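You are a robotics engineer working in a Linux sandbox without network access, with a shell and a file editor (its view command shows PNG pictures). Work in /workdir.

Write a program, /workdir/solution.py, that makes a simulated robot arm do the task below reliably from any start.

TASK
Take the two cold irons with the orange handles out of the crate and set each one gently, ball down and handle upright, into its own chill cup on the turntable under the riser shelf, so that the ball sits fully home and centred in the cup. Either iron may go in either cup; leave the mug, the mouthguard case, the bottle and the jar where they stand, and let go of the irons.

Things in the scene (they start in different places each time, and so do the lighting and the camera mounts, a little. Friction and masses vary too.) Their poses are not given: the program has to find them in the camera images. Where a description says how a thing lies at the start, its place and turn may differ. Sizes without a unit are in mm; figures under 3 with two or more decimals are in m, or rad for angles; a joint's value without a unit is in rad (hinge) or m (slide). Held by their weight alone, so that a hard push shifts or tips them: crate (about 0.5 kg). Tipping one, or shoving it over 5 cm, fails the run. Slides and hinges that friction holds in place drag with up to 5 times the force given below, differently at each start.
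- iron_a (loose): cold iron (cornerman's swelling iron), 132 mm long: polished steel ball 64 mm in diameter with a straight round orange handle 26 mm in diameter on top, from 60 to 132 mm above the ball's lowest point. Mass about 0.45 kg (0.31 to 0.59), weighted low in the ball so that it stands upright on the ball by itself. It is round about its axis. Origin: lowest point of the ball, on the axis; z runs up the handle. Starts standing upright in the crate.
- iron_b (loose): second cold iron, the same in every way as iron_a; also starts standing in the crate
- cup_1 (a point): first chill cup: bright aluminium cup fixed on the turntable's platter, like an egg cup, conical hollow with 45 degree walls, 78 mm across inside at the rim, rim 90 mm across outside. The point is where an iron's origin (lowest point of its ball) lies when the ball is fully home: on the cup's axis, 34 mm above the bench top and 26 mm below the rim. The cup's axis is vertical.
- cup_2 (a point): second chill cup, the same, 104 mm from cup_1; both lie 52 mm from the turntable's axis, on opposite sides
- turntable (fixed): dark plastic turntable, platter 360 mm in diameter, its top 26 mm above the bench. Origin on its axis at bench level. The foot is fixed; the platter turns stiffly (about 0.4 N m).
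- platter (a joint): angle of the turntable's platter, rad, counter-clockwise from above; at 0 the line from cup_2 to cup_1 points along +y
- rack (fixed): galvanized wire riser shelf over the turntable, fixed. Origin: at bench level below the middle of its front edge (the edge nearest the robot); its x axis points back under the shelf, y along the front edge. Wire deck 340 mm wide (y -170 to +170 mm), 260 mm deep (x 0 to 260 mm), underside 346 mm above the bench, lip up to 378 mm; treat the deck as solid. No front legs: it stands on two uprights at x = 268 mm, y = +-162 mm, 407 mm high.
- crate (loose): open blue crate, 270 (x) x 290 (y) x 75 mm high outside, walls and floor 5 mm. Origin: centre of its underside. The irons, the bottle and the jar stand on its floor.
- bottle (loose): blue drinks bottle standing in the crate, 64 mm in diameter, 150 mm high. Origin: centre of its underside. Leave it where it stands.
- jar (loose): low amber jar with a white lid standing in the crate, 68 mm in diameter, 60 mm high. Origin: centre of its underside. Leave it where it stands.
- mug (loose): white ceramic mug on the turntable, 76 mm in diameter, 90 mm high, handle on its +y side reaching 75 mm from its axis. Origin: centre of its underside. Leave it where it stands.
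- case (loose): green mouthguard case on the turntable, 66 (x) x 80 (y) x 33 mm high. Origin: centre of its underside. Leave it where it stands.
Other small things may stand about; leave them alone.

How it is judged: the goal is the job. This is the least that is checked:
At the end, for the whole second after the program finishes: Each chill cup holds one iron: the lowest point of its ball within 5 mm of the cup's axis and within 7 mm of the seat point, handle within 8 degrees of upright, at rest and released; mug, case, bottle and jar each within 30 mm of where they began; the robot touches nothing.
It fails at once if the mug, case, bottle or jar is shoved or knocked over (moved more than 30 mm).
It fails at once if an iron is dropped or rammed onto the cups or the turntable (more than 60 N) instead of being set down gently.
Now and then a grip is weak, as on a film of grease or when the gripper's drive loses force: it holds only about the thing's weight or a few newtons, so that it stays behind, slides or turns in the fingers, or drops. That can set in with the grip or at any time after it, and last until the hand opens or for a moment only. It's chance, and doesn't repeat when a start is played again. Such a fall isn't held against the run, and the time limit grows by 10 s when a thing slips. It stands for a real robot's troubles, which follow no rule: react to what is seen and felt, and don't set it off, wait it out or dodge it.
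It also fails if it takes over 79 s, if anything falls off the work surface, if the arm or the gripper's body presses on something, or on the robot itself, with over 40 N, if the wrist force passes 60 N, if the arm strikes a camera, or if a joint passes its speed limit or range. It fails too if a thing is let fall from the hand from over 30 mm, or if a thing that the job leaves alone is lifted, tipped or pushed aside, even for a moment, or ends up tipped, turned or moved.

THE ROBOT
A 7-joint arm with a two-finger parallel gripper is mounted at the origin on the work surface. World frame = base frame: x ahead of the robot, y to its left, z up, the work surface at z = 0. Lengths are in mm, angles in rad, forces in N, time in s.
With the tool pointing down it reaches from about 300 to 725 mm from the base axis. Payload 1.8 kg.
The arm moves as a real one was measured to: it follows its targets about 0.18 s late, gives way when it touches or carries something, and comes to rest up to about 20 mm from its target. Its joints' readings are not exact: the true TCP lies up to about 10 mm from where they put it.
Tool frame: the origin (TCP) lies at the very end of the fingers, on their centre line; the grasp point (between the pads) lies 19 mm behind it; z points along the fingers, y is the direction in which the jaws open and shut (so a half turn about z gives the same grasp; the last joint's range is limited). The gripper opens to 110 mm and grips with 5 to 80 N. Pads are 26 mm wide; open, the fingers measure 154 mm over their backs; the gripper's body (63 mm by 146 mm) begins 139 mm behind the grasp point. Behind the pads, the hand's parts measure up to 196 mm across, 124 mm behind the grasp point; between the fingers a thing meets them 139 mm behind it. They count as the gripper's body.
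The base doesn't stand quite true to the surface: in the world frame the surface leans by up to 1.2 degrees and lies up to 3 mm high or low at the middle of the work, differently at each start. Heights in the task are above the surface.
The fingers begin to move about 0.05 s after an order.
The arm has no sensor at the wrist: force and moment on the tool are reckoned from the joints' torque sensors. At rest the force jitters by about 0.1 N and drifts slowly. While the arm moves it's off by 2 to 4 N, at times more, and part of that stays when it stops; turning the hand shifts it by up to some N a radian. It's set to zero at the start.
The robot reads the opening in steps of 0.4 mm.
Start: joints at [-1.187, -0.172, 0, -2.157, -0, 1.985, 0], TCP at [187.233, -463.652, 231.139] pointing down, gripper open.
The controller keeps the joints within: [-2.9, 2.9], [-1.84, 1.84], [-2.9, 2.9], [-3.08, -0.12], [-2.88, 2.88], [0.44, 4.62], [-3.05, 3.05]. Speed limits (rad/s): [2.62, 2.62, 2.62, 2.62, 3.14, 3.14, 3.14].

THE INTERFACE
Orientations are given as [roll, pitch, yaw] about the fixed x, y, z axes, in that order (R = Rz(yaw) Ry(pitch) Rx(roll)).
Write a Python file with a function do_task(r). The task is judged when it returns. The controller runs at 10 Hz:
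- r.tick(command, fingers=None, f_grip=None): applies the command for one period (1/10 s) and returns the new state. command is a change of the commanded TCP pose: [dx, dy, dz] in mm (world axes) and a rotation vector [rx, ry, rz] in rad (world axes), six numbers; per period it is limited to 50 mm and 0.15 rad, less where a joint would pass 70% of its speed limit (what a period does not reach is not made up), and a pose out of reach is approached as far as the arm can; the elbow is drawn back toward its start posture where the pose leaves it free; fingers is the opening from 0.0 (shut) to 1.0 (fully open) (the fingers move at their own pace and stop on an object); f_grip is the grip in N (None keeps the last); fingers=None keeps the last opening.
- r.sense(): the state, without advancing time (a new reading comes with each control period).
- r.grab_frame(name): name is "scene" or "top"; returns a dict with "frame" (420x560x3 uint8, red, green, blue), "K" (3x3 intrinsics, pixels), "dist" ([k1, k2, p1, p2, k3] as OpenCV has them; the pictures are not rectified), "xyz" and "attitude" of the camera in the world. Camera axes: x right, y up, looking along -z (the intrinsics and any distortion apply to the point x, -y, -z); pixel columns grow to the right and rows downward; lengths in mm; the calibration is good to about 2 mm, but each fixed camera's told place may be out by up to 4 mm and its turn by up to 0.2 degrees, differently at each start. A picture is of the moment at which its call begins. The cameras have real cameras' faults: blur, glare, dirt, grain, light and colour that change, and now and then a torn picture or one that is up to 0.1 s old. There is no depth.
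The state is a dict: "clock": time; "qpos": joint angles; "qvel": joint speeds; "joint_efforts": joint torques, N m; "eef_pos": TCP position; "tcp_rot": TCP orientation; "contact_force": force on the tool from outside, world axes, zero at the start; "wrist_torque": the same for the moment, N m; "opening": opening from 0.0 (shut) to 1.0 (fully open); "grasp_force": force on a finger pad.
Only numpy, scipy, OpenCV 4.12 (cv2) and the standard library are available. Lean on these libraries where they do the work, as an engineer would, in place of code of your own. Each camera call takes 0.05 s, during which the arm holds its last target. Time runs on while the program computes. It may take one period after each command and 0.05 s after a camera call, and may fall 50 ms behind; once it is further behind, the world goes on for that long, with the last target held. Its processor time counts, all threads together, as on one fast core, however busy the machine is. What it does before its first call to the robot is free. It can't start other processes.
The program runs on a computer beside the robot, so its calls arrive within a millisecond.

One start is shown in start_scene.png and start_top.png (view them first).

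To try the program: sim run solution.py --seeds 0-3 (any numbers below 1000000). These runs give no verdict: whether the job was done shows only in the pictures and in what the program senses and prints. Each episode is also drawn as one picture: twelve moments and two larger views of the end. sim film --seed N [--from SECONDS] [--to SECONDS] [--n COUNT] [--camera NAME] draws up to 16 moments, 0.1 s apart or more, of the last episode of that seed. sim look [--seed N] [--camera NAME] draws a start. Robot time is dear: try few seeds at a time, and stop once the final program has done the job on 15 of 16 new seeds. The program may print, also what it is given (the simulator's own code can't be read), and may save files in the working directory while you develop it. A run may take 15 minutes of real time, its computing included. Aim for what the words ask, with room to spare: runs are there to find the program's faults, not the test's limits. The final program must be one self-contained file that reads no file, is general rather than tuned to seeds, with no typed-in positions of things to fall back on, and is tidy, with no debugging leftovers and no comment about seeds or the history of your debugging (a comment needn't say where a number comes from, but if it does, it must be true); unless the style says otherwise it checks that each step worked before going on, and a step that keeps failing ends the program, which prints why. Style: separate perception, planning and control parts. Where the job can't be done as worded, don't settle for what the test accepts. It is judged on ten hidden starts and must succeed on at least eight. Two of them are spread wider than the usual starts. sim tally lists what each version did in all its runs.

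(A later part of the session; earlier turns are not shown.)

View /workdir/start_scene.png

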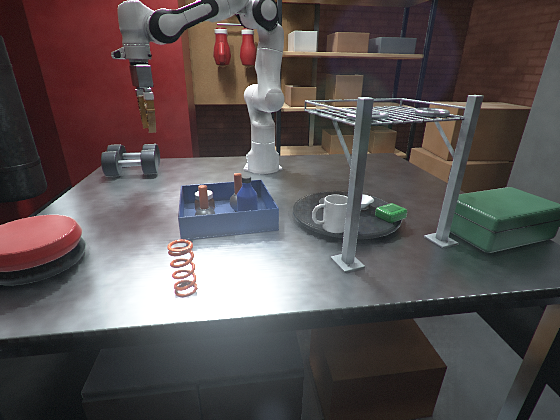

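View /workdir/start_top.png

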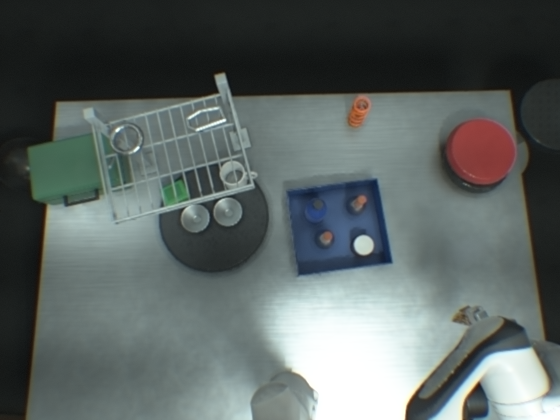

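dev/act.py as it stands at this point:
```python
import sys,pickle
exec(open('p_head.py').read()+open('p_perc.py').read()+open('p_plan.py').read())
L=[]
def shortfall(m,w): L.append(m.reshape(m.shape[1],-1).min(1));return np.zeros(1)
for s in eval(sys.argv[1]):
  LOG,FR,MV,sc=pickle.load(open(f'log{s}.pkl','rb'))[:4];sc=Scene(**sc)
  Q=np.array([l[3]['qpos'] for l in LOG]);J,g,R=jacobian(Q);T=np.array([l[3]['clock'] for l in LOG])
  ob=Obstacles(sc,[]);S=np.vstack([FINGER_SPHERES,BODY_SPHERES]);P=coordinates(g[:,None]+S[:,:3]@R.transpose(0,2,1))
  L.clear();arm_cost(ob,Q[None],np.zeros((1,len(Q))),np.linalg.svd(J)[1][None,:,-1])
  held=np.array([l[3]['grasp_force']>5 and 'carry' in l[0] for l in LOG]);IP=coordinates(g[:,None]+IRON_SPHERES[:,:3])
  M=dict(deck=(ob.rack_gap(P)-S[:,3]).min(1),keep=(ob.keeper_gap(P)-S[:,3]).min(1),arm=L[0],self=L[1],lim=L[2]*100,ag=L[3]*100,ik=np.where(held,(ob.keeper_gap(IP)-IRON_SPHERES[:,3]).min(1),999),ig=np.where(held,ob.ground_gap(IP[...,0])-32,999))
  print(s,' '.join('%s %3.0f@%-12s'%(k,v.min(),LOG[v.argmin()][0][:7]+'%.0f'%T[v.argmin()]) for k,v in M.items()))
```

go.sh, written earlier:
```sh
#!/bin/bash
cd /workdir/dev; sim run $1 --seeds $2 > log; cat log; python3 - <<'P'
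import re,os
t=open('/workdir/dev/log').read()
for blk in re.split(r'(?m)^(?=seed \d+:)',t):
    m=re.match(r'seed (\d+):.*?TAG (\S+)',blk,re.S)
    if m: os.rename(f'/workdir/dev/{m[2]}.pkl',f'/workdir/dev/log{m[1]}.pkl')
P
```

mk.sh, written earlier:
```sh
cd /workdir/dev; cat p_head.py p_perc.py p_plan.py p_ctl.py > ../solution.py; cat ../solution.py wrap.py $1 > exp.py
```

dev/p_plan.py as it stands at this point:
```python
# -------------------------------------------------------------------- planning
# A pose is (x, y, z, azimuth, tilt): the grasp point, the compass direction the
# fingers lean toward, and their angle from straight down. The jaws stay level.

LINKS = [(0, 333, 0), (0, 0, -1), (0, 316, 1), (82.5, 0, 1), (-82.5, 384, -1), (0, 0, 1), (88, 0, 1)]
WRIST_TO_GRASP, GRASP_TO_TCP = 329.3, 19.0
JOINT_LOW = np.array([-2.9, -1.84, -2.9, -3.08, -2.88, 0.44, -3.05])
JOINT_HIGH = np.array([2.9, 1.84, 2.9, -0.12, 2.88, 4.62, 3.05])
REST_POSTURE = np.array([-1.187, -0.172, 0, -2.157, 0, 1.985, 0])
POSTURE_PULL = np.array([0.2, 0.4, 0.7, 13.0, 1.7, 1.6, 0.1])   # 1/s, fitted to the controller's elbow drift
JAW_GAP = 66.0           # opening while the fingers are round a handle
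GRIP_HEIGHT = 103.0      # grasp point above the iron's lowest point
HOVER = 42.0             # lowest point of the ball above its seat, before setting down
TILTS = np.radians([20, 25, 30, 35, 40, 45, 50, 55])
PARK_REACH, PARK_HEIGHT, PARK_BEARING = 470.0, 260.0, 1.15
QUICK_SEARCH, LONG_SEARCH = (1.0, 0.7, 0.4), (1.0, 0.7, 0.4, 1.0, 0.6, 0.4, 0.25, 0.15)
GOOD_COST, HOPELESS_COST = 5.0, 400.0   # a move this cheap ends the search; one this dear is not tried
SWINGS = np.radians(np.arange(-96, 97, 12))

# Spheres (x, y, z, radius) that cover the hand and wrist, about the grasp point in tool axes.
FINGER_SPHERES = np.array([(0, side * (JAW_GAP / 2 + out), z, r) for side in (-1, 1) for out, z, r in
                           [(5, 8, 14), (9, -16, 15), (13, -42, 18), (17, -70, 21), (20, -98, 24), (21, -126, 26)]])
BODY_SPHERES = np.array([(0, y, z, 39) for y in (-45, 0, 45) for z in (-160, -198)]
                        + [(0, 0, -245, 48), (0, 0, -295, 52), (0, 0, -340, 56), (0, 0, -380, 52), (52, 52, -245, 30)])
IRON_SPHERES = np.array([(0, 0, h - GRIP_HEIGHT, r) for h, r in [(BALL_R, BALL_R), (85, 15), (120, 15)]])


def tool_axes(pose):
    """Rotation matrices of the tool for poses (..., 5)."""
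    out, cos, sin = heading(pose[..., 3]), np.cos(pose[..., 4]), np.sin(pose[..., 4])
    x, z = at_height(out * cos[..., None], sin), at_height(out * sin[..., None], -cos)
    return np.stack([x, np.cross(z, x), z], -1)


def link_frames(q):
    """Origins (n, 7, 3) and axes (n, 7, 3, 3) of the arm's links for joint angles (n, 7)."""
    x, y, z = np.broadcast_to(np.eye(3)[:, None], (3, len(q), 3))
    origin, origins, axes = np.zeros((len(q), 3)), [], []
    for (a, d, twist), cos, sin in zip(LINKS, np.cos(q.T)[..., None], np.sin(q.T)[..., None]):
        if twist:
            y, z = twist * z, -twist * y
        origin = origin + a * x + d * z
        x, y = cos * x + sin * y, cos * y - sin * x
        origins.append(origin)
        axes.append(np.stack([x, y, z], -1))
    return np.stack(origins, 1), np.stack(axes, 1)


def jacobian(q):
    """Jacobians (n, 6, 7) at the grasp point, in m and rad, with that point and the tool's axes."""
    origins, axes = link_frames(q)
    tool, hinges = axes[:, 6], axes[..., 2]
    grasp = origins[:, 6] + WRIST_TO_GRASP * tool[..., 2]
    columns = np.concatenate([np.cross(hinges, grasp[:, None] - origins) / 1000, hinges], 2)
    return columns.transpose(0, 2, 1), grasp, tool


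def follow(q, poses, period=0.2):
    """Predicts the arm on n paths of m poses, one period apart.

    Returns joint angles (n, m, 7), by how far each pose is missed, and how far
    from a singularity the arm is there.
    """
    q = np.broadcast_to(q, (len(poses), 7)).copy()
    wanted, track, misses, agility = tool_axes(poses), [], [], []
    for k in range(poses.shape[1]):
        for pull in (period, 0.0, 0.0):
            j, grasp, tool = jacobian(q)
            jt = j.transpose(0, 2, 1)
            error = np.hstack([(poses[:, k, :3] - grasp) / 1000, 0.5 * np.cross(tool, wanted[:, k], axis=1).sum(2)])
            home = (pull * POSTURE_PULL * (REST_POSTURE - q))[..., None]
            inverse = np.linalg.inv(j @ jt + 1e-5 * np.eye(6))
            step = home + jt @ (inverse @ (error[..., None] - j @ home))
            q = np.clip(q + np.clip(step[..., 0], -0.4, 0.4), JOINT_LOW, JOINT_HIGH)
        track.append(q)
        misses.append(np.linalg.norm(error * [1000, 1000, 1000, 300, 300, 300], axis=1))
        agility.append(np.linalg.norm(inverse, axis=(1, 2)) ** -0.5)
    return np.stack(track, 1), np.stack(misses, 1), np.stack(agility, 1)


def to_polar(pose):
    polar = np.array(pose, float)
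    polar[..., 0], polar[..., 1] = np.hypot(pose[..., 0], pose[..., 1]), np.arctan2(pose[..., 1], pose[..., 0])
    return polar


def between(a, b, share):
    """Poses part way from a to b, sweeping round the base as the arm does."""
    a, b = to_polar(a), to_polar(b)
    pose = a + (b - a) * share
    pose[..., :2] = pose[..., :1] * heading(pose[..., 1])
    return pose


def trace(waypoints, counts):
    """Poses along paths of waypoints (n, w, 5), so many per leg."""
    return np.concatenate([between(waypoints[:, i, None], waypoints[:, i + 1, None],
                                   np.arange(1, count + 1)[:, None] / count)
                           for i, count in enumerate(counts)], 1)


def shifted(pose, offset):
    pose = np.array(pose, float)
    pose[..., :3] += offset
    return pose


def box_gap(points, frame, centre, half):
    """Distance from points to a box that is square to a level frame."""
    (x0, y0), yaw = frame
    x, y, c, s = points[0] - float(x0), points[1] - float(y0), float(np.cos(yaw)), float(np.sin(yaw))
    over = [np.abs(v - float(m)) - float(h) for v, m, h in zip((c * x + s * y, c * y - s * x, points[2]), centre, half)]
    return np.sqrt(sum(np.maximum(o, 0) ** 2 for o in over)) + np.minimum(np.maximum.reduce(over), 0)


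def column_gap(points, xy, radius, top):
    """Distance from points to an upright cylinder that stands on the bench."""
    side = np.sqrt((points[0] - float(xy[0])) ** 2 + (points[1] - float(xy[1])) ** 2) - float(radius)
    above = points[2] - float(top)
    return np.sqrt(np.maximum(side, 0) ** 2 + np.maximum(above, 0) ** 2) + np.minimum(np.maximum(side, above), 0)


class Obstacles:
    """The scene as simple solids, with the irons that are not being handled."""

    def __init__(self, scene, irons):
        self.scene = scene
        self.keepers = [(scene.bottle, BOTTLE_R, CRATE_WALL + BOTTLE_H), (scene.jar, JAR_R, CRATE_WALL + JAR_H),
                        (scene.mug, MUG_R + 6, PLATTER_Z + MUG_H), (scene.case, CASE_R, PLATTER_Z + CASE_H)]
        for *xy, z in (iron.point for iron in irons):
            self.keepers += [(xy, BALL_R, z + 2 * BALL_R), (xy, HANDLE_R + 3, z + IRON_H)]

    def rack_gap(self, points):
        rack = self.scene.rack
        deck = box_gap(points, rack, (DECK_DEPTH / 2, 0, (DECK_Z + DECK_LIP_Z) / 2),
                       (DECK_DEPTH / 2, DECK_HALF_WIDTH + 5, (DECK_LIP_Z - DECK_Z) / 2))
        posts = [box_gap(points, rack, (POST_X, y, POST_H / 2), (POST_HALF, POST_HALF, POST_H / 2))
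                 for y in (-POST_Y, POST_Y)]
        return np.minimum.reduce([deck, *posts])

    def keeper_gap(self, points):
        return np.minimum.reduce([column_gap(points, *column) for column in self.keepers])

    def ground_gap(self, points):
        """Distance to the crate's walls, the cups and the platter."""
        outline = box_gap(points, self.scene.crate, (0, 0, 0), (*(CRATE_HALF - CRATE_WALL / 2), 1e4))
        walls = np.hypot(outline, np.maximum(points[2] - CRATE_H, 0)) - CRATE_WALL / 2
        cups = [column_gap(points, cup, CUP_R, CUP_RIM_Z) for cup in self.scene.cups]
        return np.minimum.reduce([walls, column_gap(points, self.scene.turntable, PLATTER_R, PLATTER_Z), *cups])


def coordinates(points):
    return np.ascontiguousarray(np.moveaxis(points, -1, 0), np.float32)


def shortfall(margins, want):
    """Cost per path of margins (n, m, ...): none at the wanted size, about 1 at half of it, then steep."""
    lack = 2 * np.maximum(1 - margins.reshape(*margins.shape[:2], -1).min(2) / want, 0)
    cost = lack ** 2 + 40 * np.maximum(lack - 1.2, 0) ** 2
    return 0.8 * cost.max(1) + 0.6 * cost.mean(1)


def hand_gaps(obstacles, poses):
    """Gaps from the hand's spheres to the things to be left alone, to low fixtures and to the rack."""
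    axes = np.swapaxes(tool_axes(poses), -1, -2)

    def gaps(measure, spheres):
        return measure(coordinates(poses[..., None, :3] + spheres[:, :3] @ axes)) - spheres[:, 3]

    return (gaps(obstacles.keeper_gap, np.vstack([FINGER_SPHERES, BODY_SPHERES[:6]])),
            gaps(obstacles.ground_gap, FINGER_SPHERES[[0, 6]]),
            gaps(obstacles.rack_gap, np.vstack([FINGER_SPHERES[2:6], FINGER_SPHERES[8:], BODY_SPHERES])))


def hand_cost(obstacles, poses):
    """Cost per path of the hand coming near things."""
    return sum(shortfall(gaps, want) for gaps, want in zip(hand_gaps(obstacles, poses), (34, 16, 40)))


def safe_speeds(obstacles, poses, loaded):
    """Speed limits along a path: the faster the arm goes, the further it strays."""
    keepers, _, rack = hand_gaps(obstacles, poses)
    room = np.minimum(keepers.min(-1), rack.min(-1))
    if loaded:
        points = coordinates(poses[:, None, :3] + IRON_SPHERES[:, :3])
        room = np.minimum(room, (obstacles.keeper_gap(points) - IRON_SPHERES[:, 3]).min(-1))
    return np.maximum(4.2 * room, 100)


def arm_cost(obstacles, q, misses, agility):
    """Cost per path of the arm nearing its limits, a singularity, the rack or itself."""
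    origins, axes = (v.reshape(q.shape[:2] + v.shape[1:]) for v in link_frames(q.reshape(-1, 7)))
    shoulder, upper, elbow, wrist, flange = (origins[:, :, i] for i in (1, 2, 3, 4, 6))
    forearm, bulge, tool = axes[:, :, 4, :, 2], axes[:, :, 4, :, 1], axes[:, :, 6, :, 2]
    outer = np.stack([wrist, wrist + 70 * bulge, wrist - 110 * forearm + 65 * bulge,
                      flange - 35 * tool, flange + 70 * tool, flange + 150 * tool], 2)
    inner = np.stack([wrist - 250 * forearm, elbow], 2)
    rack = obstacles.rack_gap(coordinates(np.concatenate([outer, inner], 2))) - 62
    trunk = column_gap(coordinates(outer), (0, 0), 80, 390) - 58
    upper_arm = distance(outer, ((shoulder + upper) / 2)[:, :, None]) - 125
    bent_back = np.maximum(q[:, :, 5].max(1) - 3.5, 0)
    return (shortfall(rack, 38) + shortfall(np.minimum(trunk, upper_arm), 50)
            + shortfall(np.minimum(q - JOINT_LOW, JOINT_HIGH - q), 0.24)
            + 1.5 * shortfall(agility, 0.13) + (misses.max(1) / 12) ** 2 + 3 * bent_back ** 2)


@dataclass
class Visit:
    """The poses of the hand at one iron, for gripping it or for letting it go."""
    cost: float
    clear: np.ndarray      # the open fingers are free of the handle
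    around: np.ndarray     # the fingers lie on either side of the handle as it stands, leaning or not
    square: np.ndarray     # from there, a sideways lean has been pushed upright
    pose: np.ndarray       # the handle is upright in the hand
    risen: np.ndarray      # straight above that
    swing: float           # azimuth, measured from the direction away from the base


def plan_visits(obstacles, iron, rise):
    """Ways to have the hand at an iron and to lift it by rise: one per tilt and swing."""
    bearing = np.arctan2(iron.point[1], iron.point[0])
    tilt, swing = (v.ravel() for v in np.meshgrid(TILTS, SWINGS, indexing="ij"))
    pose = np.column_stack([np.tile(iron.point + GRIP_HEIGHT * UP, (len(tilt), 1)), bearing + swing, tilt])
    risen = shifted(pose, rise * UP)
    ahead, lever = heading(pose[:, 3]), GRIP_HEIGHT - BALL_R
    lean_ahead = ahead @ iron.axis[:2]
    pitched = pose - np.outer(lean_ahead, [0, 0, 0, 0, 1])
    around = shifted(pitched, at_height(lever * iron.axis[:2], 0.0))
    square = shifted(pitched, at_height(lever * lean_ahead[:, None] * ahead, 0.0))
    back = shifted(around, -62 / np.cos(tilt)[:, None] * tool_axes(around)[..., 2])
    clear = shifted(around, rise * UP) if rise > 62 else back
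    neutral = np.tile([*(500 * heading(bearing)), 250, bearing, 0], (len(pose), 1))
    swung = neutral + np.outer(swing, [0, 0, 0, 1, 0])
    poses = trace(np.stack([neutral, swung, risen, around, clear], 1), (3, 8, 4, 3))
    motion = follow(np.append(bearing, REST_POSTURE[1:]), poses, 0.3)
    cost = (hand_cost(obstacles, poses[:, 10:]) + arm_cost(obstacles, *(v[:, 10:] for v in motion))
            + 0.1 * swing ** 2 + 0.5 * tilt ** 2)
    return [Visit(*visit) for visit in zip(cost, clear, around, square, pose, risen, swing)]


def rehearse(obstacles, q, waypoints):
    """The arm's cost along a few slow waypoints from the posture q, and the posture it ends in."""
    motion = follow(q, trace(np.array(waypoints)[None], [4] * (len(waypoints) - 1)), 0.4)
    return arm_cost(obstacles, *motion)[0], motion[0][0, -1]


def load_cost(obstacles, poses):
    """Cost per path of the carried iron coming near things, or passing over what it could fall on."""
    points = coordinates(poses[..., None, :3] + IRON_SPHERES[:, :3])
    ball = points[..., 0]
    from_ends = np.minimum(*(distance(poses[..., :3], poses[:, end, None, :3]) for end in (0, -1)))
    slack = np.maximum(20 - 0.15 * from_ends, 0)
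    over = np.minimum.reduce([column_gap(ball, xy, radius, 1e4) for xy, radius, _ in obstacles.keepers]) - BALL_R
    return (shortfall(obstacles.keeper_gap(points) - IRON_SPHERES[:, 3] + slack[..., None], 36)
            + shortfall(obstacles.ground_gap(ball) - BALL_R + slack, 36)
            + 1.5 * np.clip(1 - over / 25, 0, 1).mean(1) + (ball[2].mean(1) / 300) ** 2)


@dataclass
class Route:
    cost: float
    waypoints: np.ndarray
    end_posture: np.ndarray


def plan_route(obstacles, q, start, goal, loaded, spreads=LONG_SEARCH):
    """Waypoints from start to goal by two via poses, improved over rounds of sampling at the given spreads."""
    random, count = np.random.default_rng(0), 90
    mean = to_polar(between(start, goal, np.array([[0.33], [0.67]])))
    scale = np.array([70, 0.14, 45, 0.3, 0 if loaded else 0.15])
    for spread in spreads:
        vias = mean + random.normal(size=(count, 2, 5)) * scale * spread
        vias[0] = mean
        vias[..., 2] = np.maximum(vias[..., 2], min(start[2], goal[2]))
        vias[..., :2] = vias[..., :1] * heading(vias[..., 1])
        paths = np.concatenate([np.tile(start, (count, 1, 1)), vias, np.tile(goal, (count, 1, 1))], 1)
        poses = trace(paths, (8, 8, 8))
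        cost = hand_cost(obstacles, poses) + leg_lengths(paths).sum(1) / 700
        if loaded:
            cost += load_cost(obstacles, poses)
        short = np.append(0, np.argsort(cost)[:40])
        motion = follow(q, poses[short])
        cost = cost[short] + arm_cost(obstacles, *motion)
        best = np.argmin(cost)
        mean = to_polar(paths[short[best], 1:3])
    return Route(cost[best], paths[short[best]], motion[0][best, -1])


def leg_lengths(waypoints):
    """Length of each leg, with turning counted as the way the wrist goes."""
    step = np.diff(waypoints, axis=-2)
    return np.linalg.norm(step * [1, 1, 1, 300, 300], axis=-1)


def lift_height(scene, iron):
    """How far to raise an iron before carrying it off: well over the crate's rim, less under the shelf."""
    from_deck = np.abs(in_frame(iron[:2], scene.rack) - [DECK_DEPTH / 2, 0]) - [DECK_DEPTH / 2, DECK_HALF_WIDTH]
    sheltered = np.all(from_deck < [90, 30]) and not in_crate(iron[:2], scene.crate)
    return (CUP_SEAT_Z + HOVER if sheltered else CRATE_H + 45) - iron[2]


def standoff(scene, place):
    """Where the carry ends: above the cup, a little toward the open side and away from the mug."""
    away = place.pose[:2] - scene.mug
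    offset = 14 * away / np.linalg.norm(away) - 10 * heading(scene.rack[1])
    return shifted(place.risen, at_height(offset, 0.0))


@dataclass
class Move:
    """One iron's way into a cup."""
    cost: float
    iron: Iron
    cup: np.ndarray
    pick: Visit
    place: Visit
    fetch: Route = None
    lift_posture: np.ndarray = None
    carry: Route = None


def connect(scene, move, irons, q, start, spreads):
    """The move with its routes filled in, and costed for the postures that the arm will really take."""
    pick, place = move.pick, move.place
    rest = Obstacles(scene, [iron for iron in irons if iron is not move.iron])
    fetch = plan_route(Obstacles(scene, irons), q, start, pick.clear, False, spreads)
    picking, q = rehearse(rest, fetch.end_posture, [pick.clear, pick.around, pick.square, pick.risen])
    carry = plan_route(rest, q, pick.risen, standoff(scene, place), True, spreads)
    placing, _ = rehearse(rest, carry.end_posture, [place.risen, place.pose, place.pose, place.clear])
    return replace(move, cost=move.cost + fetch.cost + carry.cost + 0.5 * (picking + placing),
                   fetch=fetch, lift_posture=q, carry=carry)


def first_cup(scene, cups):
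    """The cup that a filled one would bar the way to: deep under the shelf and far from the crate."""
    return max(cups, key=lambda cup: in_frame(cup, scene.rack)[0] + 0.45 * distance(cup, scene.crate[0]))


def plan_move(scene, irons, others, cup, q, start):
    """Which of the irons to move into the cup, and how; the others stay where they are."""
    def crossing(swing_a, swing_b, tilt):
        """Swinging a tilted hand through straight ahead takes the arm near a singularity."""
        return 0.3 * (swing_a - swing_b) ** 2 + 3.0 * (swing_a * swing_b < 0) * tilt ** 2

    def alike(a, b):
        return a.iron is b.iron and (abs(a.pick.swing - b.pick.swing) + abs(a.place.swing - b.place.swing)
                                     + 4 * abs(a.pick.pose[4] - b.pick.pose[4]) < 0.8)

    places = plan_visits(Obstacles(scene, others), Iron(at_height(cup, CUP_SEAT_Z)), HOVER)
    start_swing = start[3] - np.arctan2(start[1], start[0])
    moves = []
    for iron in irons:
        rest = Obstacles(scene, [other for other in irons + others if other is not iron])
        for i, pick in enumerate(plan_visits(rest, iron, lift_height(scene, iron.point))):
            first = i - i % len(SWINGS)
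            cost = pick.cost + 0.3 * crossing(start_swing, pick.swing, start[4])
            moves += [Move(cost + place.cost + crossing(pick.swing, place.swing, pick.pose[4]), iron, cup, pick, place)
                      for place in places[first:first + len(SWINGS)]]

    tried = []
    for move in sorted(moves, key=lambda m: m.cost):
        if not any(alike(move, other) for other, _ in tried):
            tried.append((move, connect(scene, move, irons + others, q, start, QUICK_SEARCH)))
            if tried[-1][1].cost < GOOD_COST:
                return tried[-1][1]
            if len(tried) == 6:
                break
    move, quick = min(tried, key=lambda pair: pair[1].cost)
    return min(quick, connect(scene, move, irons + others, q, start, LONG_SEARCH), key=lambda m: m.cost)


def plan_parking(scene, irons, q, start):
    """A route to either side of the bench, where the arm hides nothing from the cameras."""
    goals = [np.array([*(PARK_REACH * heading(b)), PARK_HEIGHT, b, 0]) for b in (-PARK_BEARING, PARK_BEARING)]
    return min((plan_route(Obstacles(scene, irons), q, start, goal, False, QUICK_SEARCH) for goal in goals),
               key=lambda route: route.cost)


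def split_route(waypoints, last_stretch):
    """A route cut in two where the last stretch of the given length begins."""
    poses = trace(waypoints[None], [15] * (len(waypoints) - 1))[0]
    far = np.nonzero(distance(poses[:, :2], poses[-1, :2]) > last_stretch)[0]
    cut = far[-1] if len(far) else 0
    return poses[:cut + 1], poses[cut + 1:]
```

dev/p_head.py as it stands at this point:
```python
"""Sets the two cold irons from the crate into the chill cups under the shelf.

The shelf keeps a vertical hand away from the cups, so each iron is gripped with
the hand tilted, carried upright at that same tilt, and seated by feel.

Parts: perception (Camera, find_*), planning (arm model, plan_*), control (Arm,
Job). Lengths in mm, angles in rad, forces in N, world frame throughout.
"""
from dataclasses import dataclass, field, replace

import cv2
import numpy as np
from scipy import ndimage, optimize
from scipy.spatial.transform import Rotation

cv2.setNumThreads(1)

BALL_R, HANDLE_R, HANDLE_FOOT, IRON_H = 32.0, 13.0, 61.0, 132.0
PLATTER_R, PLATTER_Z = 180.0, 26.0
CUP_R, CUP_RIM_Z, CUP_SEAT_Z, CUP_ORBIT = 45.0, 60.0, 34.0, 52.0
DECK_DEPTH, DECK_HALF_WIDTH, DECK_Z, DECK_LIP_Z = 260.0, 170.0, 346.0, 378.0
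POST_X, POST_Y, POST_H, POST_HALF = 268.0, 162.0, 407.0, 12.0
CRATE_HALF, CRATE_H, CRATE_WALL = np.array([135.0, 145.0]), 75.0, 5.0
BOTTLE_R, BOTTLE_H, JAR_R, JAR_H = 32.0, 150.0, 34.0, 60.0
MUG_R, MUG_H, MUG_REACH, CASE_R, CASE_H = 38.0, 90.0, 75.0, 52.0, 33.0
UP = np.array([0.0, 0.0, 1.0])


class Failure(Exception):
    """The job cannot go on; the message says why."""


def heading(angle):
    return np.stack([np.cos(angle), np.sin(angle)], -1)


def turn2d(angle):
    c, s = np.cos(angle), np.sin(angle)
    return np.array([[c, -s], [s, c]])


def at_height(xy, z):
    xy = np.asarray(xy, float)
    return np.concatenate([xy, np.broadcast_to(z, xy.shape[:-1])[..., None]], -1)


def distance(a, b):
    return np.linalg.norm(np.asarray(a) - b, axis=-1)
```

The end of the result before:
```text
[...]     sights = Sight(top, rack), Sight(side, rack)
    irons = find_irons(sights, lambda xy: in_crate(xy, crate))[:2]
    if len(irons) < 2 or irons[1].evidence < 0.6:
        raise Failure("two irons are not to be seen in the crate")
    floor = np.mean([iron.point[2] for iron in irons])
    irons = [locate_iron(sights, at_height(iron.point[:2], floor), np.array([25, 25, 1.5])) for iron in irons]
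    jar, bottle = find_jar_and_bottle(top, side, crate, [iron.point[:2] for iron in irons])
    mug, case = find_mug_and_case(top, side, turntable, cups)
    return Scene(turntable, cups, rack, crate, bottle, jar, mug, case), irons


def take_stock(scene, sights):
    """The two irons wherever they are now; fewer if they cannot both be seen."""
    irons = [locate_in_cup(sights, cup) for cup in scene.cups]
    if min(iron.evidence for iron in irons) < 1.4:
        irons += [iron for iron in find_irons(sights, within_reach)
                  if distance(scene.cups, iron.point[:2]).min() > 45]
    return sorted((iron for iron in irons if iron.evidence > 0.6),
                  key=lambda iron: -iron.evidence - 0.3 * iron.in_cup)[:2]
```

```bash
cd /workdir/dev; python3 - <<'P'
t=open('p_plan.py').read()
t=t.replace('''    """The cup that a filled one would bar the way to: deep under the shelf and far from the crate."""
    return max(cups, key=lambda cup: in_frame(cup, scene.rack)[0] + 0.45 * distance(cup, scene.crate[0]))''','''    """The cup deeper under the shelf, since an iron in the other one would bar the way to it."""
    return max(cups, key=lambda cup: in_frame(cup, scene.rack)[0])''')
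open('p_plan.py','w').write(t)
t=open('p_head.py').read()
t=t.replace("MUG_R, MUG_H, MUG_REACH, CASE_R, CASE_H = 38.0, 90.0, 75.0, 52.0, 33.0","MUG_R, MUG_H, CASE_R, CASE_H = 38.0, 90.0, 52.0, 33.0")
t=t.replace("Parts: perception (Camera, find_*), planning (arm model, plan_*), control (Arm,\nJob).","Parts: perception (View, find_*), planning (arm model, plan_*), control (Arm,\nSetdown, Job).")
open('p_head.py','w').write(t)
P
grep -n MUG_REACH p_*.py; sh mk.sh; ./go.sh exp.py 109-112 | grep -v -E 'TAG|drawn|printed'; python3 act.py '[109,110,111,112]'
```

```text
seed 109: ran (47.46 s, 2.66 s of it while the program computed)
  peaks (forces smoothed over 0.04 s; joint_speed as a share of its limit): {'wrist_N': 10.03, 'joint_speed': 0.44}
    0.5 move T55 sw -48 0 cost 6.9 (0.5 1.2 1.4 2.3) [481. 369.  -1.] [ 682. -165.]
       offset [-3.6 -2.1 -2.8]
       offset [-4.6 -5.8  2.2]
       stir 0.2 at [6.9 9.7 7.4]
    23.8 move T25 sw 0 24 cost 4.1 (0.7 0.1 2.2 0.8) [600. 234.  -1.] [ 587. -122.]
       offset [0. 0. 0.]
       offset [-5.  -0.4  3.2]
       stir 0.0 at [ 2.8  3.3 -0.2]
       46.0 stock [([587.0, -122.0, 34.0], [-0.5, 0.4], 2.56, True), ([682.0, -165.0, 34.0], [-0.0, -3.3], 2.52, True)]
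    both irons stand in the cups, seen to lean 0.6 and 3.3 degrees
seed 110: ran (60.38 s, 4.18 s of it while the program computed)
  peaks (forces smoothed over 0.04 s; joint_speed as a share of its limit): {'wrist_N': 7.03, 'joint_speed': 0.45}
    0.5 move T40 sw 84 48 cost 5.8 (0.7 1.1 2.0 1.6) [479. 346.  -2.] [ 445. -147.]
       offset [0. 0. 0.]
       offset [-9.5 -1.1  1.1]
       stir 0.3 at [23.7  4.3 -4.3]
    27.5 move T55 sw 24 48 cost 25.5 (1.5 0.5 3.2 20.0) [497. 235.  -2.] [ 468. -248.]
       offset [-4.6  3.3  0.7]
       offset [-3.8  0.7  3.4]
       stir 0.2 at [  0.5  -3.  -15.8]
       58.9 stock [([445.0, -147.0, 34.0], [3.8, 0.9], 1.92, True), ([468.0, -248.0, 34.0], [-2.9, 1.3], 0.92, True)]
    both irons stand in the cups, seen to lean 3.9 and 3.2 degrees
seed 111: ran (46.84 s, 3.34 s of it while the program computed)
  peaks (forces smoothed over 0.04 s; joint_speed as a share of its limit): {'wrist_N': 8.45, 'joint_speed': 0.5}
    0.5 move T55 sw 96 12 cost 8.6 (1.0 1.6 1.3 2.6) [ 561. -230.   12.] [533. 308.]
       offset [ 0.3  0.1 -0.4]
       offset [-8.7 -0.4 -1.7]
       stir 0.4 at [3.9 7.3 4.9]
    23.4 move T50 sw 96 36 cost 5.0 (1.7 0.6 1.0 1.1) [ 642. -149.   12.] [492. 212.]
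       offset [ 0.9 -1.2 -1. ]
       offset [-2.9 -0.2 -4.2]
       stir 0.4 at [3.1 5.8 6.3]
       45.4 stock [([533.0, 308.0, 34.0], [-2.7, 3.5], 1.6, True), ([492.0, 212.0, 34.0], [-1.6, 3.1], 1.5, True)]
    both irons stand in the cups, seen to lean 4.4 and 3.5 degrees
seed 112: ran (49.38 s, 2.58 s of it while the program computed)
  peaks (forces smoothed over 0.04 s; joint_speed as a share of its limit): {'wrist_N': 7.86, 'joint_speed': 0.44}
    0.5 move T50 sw -24 -36 cost 3.6 (0.4 0.5 1.0 1.6) [ 665. -183.   -1.] [562. 221.]
       offset [-1.9  1.5  0.5]
       offset [-6.3  1.2  4. ]
       stir 0.1 at [  5.9   0.  -13.4]
    20.9 move T55 sw 0 -36 cost 6.0 (2.6 0.5 1.3 1.4) [ 576. -330.   -2.] [527. 320.]
       offset [-1.1  1.4  1.6]
       offset [-3.2  6.2  0.6]
       stir 0.2 at [  3.9   3.4 -15.3]
       47.9 stock [([527.0, 320.0, 34.0], [0.3, 4.4], 2.0, True), ([562.0, 221.0, 34.0], [-0.4, 3.4], 1.1, True)]
    both irons stand in the cups, seen to lean 4.4 and 3.4 degrees
4 run
109 deck  42@2carry33     keep  18@2pick.s29    arm  30@2seat.s37    self 101@2pick24      lim  20@1pick5       ag   6@2pick24      ik  31@1carry17     ig   9@1carry17    
110 deck  -6@1pick6       keep  21@1pick.s11    arm   7@2carry44     self  26@2carry43     lim  11@2pick31      ag   9@2carry43     ik   3@2carry47     ig  11@2carry48    
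111 deck  12@1seat.l18    keep  16@2pick.s28    arm  33@1carry16     self 111@2pick24      lim  26@1carry14     ag   9@2pick24      ik  18@1carry12     ig  19@1carry17    
112 deck  36@2carry33     keep   8@2pick30      arm  49@1seat.l15    self  55@2carry34     lim  17@2pick25      ag   9@1carry11     ik  23@2carry32     ig  11@1carry13
```

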